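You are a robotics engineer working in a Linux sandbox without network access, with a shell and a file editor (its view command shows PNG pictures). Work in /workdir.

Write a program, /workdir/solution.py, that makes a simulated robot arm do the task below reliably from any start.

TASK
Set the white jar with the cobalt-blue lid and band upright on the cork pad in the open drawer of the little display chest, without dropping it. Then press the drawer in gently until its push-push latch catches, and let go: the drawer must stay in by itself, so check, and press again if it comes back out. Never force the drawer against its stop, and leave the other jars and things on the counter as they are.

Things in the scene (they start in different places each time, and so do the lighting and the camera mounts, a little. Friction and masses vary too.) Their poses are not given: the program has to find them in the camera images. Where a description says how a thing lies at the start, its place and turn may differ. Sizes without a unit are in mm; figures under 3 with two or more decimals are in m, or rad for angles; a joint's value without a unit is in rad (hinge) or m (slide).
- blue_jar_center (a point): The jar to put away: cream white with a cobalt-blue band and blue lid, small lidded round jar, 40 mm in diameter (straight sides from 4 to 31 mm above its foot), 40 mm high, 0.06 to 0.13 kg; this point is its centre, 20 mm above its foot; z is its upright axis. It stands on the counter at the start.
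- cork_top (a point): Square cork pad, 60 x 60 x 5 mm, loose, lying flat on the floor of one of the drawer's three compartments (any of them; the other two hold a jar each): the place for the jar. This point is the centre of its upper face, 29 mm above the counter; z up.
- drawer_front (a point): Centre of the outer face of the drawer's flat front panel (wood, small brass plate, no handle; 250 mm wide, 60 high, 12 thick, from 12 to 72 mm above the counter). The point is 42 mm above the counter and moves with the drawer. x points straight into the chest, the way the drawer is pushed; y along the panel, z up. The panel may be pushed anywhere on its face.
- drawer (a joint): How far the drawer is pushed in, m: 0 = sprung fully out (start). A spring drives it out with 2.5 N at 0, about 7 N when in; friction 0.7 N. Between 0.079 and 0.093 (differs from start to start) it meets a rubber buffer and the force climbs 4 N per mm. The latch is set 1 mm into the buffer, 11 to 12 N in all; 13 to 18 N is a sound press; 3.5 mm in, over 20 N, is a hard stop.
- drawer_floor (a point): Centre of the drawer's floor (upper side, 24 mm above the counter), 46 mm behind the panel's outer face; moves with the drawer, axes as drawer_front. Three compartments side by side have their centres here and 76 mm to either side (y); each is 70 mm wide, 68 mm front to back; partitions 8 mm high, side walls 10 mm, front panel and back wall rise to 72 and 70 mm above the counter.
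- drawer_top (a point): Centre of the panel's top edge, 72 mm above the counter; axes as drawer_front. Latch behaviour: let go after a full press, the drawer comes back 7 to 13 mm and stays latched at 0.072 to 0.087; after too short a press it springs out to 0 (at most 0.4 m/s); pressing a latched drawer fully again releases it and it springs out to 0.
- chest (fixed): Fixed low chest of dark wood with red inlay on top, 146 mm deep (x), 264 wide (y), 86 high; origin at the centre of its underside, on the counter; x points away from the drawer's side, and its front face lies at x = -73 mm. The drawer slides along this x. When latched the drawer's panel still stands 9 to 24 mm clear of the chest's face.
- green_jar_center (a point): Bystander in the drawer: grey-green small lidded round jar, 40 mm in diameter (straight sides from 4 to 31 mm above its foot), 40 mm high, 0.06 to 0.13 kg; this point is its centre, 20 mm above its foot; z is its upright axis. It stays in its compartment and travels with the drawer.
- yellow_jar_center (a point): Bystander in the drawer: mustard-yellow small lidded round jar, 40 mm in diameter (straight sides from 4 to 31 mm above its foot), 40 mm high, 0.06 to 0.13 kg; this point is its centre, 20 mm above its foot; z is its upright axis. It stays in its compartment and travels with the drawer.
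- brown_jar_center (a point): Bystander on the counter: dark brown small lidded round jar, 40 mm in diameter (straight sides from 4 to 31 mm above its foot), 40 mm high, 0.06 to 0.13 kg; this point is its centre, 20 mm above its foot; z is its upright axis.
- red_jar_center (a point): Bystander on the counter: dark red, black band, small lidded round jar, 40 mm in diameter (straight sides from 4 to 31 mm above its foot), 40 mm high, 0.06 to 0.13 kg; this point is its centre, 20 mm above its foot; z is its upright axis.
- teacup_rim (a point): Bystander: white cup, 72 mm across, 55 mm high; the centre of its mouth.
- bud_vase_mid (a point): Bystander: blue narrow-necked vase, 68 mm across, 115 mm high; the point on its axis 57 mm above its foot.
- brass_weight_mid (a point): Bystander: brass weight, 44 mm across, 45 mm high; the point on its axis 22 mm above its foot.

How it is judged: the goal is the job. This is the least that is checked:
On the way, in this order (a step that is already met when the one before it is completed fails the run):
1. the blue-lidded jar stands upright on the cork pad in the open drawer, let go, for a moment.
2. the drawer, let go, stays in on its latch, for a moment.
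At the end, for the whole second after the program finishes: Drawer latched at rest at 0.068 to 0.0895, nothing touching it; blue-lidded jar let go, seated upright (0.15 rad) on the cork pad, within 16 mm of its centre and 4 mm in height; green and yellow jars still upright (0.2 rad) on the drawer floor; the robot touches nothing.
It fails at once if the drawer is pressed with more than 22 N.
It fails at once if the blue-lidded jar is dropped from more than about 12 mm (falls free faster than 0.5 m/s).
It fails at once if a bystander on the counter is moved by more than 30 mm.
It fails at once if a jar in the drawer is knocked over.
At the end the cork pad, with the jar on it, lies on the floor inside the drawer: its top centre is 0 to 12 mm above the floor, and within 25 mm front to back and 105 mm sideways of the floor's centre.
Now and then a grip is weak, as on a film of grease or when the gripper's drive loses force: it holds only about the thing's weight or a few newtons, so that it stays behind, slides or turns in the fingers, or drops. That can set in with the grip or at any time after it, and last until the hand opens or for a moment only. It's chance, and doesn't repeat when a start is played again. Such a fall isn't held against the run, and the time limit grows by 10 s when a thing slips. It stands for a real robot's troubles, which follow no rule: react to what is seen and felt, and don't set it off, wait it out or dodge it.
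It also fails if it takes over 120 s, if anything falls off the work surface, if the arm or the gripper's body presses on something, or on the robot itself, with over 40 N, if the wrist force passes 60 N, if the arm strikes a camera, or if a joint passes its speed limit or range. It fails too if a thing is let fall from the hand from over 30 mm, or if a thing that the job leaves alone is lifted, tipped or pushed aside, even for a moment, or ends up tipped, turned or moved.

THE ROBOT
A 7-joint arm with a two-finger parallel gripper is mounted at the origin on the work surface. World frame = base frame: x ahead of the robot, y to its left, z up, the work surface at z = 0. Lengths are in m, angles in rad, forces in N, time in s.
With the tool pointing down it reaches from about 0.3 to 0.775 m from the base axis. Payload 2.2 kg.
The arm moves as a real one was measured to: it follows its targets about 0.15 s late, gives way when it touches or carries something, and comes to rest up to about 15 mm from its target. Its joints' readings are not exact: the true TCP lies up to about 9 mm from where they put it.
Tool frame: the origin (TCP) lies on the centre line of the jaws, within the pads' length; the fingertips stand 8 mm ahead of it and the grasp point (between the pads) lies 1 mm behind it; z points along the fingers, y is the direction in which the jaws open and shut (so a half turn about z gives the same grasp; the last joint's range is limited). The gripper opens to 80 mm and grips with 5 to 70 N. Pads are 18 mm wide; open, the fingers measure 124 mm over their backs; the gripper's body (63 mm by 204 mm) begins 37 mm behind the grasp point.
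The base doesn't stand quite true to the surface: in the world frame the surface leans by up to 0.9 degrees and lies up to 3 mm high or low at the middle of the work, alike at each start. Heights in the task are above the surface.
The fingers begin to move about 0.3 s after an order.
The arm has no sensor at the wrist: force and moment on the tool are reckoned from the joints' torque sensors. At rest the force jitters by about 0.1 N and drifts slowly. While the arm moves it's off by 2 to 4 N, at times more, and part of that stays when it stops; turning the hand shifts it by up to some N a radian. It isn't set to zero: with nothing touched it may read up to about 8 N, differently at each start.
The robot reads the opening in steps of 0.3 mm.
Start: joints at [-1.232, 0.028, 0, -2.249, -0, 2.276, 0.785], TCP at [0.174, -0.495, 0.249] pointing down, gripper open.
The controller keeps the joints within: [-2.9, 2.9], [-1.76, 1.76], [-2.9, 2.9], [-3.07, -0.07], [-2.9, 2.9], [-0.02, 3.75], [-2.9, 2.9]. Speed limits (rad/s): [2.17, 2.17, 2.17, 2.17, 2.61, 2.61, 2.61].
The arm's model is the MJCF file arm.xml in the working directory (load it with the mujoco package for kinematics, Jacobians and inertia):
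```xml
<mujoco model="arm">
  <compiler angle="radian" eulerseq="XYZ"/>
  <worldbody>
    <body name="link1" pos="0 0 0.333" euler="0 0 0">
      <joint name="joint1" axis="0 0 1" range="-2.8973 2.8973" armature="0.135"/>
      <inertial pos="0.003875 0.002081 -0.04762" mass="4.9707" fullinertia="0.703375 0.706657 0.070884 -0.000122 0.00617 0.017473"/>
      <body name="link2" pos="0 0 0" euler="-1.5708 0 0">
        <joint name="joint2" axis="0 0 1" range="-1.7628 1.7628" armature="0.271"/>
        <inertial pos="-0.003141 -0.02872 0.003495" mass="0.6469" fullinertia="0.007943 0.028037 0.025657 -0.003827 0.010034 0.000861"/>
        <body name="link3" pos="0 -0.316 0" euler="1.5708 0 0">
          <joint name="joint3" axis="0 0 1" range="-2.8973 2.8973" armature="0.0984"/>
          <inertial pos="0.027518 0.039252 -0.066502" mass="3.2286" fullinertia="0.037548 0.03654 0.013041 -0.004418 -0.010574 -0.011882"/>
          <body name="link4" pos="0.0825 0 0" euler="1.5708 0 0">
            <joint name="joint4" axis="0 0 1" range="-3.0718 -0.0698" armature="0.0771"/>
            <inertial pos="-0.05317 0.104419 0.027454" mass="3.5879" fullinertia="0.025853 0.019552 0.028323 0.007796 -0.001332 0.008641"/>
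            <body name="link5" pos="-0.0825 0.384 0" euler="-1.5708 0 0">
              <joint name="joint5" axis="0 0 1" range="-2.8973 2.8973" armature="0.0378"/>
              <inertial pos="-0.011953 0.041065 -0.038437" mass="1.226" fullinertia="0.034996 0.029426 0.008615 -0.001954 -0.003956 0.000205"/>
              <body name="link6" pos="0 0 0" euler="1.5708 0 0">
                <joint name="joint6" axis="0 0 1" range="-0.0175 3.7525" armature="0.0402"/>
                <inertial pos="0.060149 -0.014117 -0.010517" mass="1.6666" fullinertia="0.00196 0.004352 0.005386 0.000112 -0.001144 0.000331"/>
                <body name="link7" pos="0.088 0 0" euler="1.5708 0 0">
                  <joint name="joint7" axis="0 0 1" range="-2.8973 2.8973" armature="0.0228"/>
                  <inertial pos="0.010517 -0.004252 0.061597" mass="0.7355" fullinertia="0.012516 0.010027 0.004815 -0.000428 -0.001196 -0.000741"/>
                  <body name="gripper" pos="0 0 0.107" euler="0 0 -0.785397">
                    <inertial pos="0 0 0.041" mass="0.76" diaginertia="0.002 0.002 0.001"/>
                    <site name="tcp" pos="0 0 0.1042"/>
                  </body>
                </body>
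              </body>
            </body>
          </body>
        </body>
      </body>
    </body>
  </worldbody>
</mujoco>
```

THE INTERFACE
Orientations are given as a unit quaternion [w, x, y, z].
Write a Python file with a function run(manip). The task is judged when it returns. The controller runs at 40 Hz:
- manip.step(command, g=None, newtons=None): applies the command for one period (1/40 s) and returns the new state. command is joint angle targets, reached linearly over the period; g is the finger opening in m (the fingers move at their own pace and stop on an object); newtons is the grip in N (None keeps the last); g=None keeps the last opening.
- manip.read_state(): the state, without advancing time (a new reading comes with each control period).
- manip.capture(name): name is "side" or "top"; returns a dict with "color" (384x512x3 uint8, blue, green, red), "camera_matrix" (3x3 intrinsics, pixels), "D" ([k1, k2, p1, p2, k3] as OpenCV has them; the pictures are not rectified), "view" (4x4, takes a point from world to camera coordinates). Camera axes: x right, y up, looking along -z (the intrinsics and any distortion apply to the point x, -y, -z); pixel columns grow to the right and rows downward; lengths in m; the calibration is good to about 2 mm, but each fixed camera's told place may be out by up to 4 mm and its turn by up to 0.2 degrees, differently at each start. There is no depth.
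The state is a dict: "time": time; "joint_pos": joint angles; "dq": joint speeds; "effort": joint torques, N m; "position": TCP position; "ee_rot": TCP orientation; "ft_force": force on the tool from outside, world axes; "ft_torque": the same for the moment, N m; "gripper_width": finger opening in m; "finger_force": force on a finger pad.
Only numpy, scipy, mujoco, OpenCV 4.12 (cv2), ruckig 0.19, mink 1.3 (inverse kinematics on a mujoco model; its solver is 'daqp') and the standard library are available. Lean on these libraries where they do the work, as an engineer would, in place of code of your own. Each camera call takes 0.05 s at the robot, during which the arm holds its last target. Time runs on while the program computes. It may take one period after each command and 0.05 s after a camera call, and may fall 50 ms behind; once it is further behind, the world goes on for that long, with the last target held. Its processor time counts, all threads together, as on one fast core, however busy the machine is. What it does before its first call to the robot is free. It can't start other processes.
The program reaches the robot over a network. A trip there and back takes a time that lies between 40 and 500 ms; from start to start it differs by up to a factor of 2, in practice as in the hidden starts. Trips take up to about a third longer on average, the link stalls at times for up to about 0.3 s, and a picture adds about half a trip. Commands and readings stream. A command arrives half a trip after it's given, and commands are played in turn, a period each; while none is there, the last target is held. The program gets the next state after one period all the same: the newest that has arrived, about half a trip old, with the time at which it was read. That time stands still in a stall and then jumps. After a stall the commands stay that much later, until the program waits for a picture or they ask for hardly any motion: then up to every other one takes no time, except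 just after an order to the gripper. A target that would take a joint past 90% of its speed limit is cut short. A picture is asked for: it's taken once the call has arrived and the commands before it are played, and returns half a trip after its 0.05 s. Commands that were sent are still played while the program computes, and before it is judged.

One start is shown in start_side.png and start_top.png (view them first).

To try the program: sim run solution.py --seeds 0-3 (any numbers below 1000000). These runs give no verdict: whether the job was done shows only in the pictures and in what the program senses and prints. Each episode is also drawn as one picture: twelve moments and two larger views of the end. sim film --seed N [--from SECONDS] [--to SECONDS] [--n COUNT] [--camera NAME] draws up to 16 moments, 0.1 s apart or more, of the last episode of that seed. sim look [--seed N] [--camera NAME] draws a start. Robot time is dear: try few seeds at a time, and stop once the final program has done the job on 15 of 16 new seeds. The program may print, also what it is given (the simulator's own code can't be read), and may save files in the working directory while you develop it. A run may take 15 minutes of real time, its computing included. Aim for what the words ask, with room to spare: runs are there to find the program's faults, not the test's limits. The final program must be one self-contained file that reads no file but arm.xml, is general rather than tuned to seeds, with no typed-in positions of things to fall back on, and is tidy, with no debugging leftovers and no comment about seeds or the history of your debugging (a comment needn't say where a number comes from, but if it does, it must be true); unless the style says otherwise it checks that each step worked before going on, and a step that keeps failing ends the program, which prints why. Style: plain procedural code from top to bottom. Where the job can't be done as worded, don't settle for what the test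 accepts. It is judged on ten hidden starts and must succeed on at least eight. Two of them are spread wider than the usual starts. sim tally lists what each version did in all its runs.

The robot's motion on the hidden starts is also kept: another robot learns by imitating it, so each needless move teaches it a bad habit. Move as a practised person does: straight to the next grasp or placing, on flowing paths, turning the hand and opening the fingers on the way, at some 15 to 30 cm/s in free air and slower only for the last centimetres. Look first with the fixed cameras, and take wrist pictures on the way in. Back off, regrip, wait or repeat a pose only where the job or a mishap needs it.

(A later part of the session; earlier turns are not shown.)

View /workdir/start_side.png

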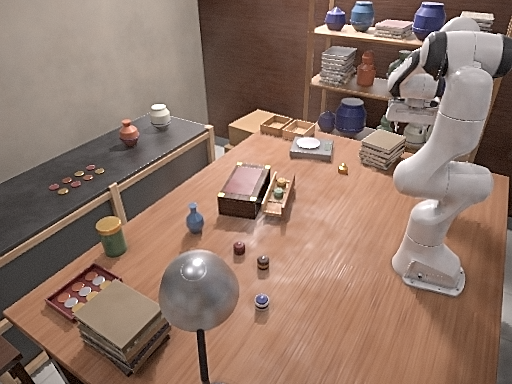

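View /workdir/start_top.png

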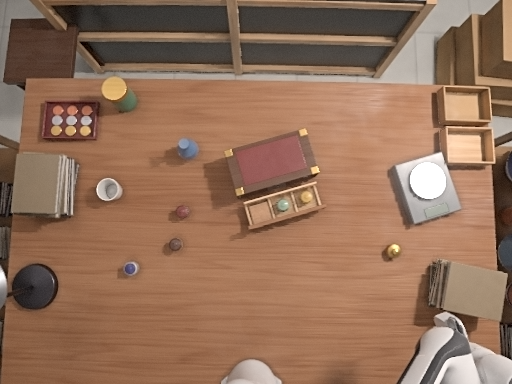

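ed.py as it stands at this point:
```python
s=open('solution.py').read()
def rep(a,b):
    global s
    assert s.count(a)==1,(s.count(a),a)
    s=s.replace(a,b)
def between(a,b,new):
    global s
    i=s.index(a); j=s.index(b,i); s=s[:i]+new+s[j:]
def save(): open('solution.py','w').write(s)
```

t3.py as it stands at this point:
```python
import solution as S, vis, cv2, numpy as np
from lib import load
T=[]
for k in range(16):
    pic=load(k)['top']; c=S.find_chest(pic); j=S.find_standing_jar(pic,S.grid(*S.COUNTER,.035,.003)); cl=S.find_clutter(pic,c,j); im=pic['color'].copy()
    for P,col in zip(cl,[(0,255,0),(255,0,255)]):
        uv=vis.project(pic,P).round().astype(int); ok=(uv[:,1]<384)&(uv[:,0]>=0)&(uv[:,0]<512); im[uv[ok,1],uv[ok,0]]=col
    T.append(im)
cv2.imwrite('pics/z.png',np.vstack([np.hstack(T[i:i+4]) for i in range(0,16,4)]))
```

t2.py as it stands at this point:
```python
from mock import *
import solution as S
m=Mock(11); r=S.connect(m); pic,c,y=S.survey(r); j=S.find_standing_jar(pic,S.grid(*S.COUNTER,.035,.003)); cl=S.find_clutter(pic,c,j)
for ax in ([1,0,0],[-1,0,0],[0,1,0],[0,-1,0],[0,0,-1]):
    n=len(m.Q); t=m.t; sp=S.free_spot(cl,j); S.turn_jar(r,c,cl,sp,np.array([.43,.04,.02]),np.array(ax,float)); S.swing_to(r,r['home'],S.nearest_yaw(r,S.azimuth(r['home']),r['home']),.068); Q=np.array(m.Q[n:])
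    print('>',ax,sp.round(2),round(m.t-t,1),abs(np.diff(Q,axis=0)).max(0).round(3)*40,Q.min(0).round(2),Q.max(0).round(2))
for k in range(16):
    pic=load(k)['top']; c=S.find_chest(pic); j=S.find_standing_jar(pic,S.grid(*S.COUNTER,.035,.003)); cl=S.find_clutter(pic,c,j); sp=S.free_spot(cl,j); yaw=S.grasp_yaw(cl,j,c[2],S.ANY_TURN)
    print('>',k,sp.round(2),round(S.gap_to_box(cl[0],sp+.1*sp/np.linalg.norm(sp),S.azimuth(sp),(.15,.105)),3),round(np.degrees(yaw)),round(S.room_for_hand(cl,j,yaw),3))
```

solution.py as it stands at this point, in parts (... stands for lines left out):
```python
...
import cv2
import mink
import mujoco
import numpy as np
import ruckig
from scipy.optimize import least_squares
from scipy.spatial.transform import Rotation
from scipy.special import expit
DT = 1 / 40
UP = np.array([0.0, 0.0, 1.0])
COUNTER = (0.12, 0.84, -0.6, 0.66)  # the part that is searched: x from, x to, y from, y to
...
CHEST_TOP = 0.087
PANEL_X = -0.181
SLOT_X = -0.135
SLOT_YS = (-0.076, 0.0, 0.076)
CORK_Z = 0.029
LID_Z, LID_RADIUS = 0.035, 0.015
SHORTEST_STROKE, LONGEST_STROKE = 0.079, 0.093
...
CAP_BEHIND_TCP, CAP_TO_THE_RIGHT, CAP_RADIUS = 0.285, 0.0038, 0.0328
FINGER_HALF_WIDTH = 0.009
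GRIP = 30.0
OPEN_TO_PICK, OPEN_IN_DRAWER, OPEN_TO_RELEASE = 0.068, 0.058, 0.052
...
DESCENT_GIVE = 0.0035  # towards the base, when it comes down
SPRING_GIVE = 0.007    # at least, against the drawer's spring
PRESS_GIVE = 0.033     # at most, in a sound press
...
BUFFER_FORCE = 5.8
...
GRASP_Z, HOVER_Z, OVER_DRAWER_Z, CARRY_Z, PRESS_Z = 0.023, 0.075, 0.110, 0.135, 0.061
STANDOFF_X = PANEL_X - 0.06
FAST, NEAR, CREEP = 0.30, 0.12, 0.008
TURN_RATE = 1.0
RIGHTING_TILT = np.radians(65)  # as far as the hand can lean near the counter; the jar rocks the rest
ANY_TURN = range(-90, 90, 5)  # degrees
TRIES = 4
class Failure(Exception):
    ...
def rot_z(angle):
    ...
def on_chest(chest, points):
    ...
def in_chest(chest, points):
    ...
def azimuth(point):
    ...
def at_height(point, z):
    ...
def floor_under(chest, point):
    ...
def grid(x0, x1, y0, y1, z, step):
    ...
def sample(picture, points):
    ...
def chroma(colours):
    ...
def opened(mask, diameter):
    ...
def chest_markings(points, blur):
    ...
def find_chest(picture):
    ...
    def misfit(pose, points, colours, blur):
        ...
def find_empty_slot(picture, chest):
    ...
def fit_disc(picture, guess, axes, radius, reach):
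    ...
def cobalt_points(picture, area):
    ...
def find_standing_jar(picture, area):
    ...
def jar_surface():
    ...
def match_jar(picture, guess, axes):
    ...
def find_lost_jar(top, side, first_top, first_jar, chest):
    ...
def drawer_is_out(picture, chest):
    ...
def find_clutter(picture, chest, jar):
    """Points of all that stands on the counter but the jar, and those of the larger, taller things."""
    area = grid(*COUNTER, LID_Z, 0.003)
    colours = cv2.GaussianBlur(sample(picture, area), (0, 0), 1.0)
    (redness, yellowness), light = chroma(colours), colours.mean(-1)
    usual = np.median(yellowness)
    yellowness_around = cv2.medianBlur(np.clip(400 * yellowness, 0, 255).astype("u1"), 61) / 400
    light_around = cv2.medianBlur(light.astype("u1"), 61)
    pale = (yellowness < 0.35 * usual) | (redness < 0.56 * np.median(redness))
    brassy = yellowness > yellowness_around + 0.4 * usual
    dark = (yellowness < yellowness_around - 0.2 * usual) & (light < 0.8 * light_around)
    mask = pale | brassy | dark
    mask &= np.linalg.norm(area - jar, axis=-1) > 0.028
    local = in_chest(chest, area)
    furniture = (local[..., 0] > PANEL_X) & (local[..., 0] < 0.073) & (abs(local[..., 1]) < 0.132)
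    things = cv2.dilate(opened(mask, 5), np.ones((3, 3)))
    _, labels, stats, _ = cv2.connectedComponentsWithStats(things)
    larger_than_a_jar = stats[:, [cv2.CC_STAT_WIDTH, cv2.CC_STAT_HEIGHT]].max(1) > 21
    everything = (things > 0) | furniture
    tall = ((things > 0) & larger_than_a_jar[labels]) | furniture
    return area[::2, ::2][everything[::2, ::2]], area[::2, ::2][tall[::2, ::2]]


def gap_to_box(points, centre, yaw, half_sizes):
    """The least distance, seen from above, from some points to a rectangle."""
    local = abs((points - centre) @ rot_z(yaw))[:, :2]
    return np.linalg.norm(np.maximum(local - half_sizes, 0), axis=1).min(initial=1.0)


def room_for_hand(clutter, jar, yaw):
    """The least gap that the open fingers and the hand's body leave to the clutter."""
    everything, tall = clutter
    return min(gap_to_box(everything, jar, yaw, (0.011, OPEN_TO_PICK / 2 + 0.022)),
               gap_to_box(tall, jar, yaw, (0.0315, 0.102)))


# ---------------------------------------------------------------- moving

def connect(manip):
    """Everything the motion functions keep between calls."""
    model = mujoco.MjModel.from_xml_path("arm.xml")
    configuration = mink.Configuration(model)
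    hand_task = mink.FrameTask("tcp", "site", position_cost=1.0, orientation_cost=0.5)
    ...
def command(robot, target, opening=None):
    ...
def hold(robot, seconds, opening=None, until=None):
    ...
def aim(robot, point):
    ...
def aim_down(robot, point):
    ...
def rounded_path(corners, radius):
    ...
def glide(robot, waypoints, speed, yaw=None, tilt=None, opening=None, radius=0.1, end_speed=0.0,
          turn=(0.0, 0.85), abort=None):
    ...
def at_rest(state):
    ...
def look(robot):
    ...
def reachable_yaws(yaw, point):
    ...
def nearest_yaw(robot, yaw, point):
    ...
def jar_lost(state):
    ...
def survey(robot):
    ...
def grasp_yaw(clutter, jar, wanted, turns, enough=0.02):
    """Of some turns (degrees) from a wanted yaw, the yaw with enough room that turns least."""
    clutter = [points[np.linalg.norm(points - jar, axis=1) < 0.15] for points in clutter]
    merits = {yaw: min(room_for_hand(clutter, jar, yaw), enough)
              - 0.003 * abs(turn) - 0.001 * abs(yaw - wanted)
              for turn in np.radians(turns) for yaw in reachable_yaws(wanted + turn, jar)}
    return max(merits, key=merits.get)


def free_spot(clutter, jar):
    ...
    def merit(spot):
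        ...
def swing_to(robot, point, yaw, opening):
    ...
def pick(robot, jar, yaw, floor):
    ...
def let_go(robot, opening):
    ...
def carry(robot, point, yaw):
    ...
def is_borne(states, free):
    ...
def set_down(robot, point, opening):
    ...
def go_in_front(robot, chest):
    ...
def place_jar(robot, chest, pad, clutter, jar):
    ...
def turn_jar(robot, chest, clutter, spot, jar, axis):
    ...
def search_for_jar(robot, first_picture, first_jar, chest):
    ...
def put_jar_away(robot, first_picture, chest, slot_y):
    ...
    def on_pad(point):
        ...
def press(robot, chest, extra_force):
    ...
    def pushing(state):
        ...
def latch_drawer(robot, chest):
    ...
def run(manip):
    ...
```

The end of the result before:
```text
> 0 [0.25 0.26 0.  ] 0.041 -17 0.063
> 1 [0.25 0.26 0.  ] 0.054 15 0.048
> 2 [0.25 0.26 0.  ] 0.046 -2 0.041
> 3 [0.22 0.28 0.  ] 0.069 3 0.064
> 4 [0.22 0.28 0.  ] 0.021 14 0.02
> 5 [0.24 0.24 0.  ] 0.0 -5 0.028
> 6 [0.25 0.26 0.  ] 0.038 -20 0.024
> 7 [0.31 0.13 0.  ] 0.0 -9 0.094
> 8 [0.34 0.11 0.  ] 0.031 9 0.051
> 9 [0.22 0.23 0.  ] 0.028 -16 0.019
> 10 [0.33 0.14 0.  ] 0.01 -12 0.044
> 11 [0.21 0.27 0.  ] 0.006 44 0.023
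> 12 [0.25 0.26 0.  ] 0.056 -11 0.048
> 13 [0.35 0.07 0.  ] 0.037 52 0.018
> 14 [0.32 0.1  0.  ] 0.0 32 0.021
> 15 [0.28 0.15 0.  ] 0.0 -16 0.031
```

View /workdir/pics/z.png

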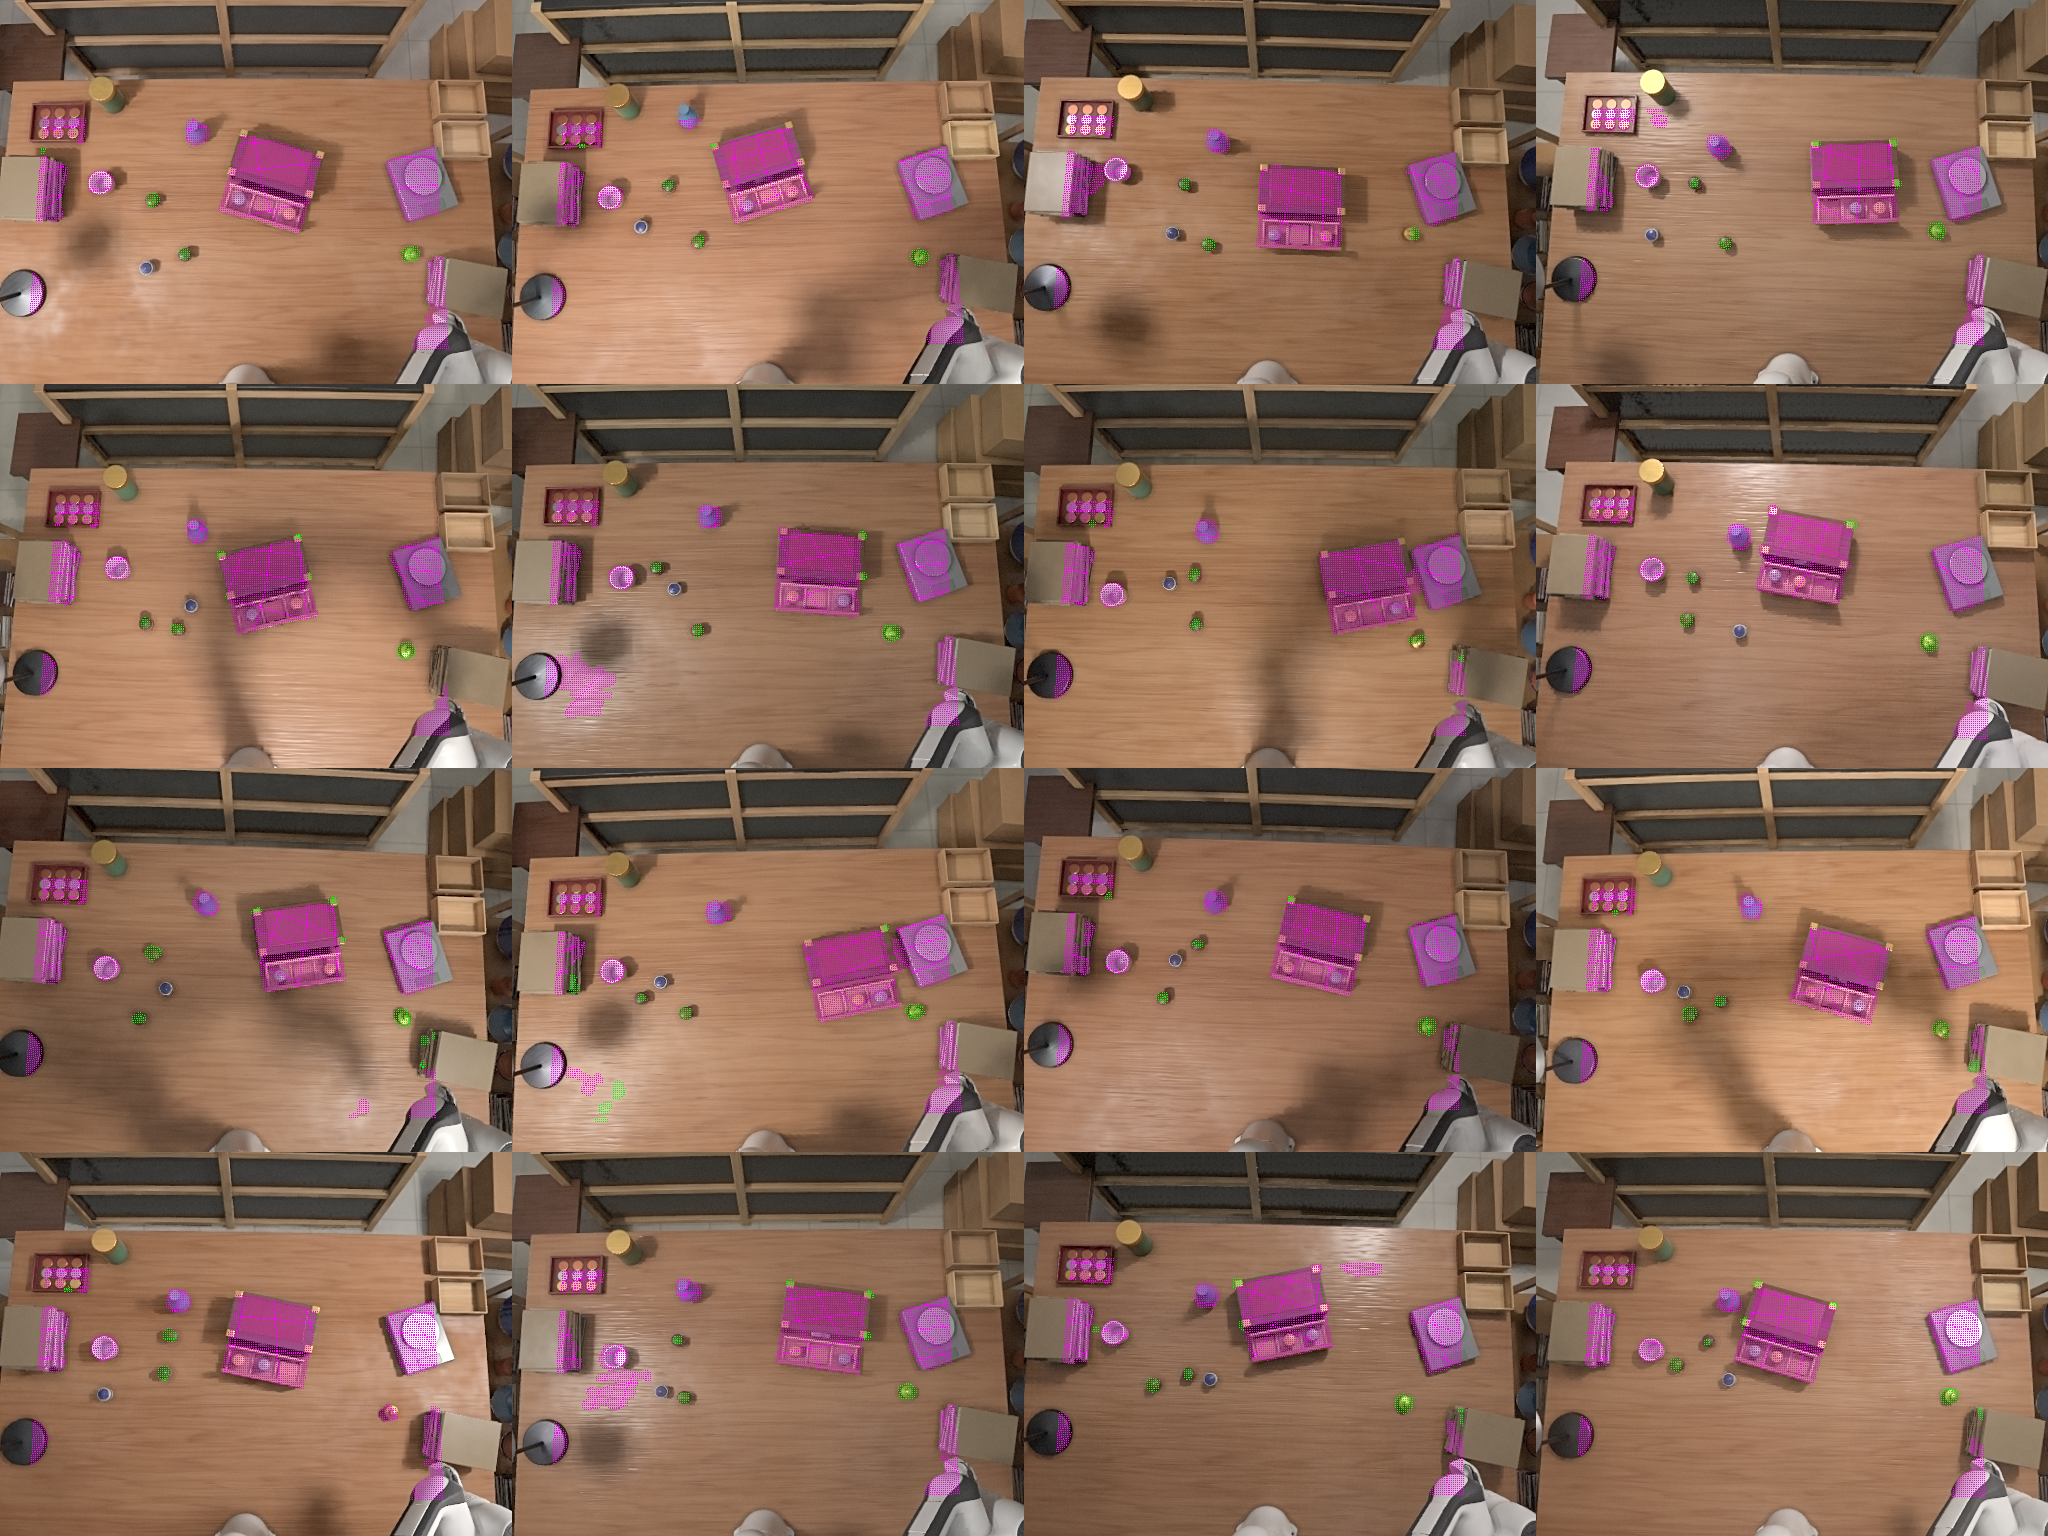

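```bash
cd /workdir; python - <<'E'
from ed import *
rep('''    pale = (yellowness < 0.35 * usual) | (redness < 0.56 * np.median(redness))
''','''    glare = light > 1.05 * np.median(light)
    pale = (yellowness < 0.35 * usual) | (redness < np.where(glare, 0.42, 0.58) * np.median(redness))
''')
between('def room_for_hand','# ---------------------------------------------------------------- moving','''def room_for_hand(clutter, jar, yaw):
    """The gaps to the clutter that the open fingers and the hand's body leave."""
    everything, tall = clutter
    return (gap_to_box(everything, jar, yaw, (0.011, OPEN_TO_PICK / 2 + 0.022)),
            gap_to_box(tall, jar, yaw, (0.0315, 0.102)))


''')
between('    merits = {yaw','    return max(merits','''    merits = {}
    for turn in np.radians(turns):
        fingers, body = np.minimum(room_for_hand(clutter, jar, wanted + turn), enough)
        room = (2 * min(fingers, body) + fingers) / 3
        for yaw in reachable_yaws(wanted + turn, jar):
            merits[yaw] = room - 0.003 * abs(turn) - 0.001 * abs(yaw - wanted)
''')
save()
E
sed -i 's/round(S.room_for_hand(cl,j,yaw),3)/np.round(S.room_for_hand(cl,j,yaw),3)/' t2.py; python t3.py; python t2.py | grep '>' | tail -16 | cut -c1-70; sim run solution.py --seeds 100-103
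```

View /workdir/pics/z.png

```text
> 0 [0.25 0.26 0.  ] 0.041 -17 [0.063 0.177]
> 1 [0.25 0.26 0.  ] 0.054 15 [0.073 0.051]
> 2 [0.25 0.26 0.  ] 0.046 -2 [0.041 0.142]
> 3 [0.22 0.28 0.  ] 0.069 3 [0.111 0.064]
> 4 [0.22 0.28 0.  ] 0.021 14 [0.034 0.02 ]
> 5 [0.25 0.26 0.  ] 0.023 -5 [0.041 0.028]
> 6 [0.25 0.26 0.  ] 0.038 -20 [0.024 0.047]
> 7 [0.31 0.13 0.  ] 0.0 -9 [0.094 0.104]
> 8 [0.34 0.11 0.  ] 0.031 9 [0.061 0.051]
> 9 [0.22 0.28 0.  ] 0.037 9 [0.018 0.019]
> 10 [0.33 0.14 0.  ] 0.01 -12 [0.045 0.044]
> 11 [0.21 0.27 0.  ] 0.006 39 [0.034 0.022]
> 12 [0.25 0.26 0.  ] 0.056 -11 [0.093 0.048]
> 13 [0.22 0.28 0.  ] 0.054 27 [0.022 0.095]
> 14 [0.32 0.1  0.  ] 0.0 32 [0.021 0.038]
> 15 [0.28 0.15 0.  ] 0.0 -16 [0.052 0.031]
seed 100: ran (27.85 s, 0.44 s of it while the program computed)
  peaks (forces smoothed over 0.04 s; joint_speed as a share of its limit): {'wrist_N': 16.2, 'joint_speed': 0.4}
  printed:
    The jar stands on the pad, 3 mm from the compartment's centre.
    Done: the drawer stays in on its latch.
seed 101: ran (26.12 s, 0.67 s of it while the program computed)
  peaks (forces smoothed over 0.04 s; joint_speed as a share of its limit): {'wrist_N': 13.38, 'joint_speed': 0.43}
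  printed:
    The jar stands on the pad, 4 mm from the compartment's centre.
    Done: the drawer stays in on its latch.
seed 102: ran (25.6 s, 0.43 s of it while the program computed)
  peaks (forces smoothed over 0.04 s; joint_speed as a share of its limit): {'wrist_N': 14.34, 'joint_speed': 0.43}
  printed:
    The jar stands on the pad, 2 mm from the compartment's centre.
    Done: the drawer stays in on its latch.
seed 103: ran (26.45 s, 0.59 s of it while the program computed)
  peaks (forces smoothed over 0.04 s; joint_speed as a share of its limit): {'wrist_N': 13.49, 'joint_speed': 0.47}
  printed:
    The jar stands on the pad, 4 mm from the compartment's centre.
    Done: the drawer stays in on its latch.
seed 100 drawn, picture: /workdir/pics/film_47_100.png
seed 101 drawn, picture: /workdir/pics/film_47_101.png
seed 102 drawn, picture: /workdir/pics/film_47_102.png
seed 103 drawn, picture: /workdir/pics/film_47_103.png
4 run
```

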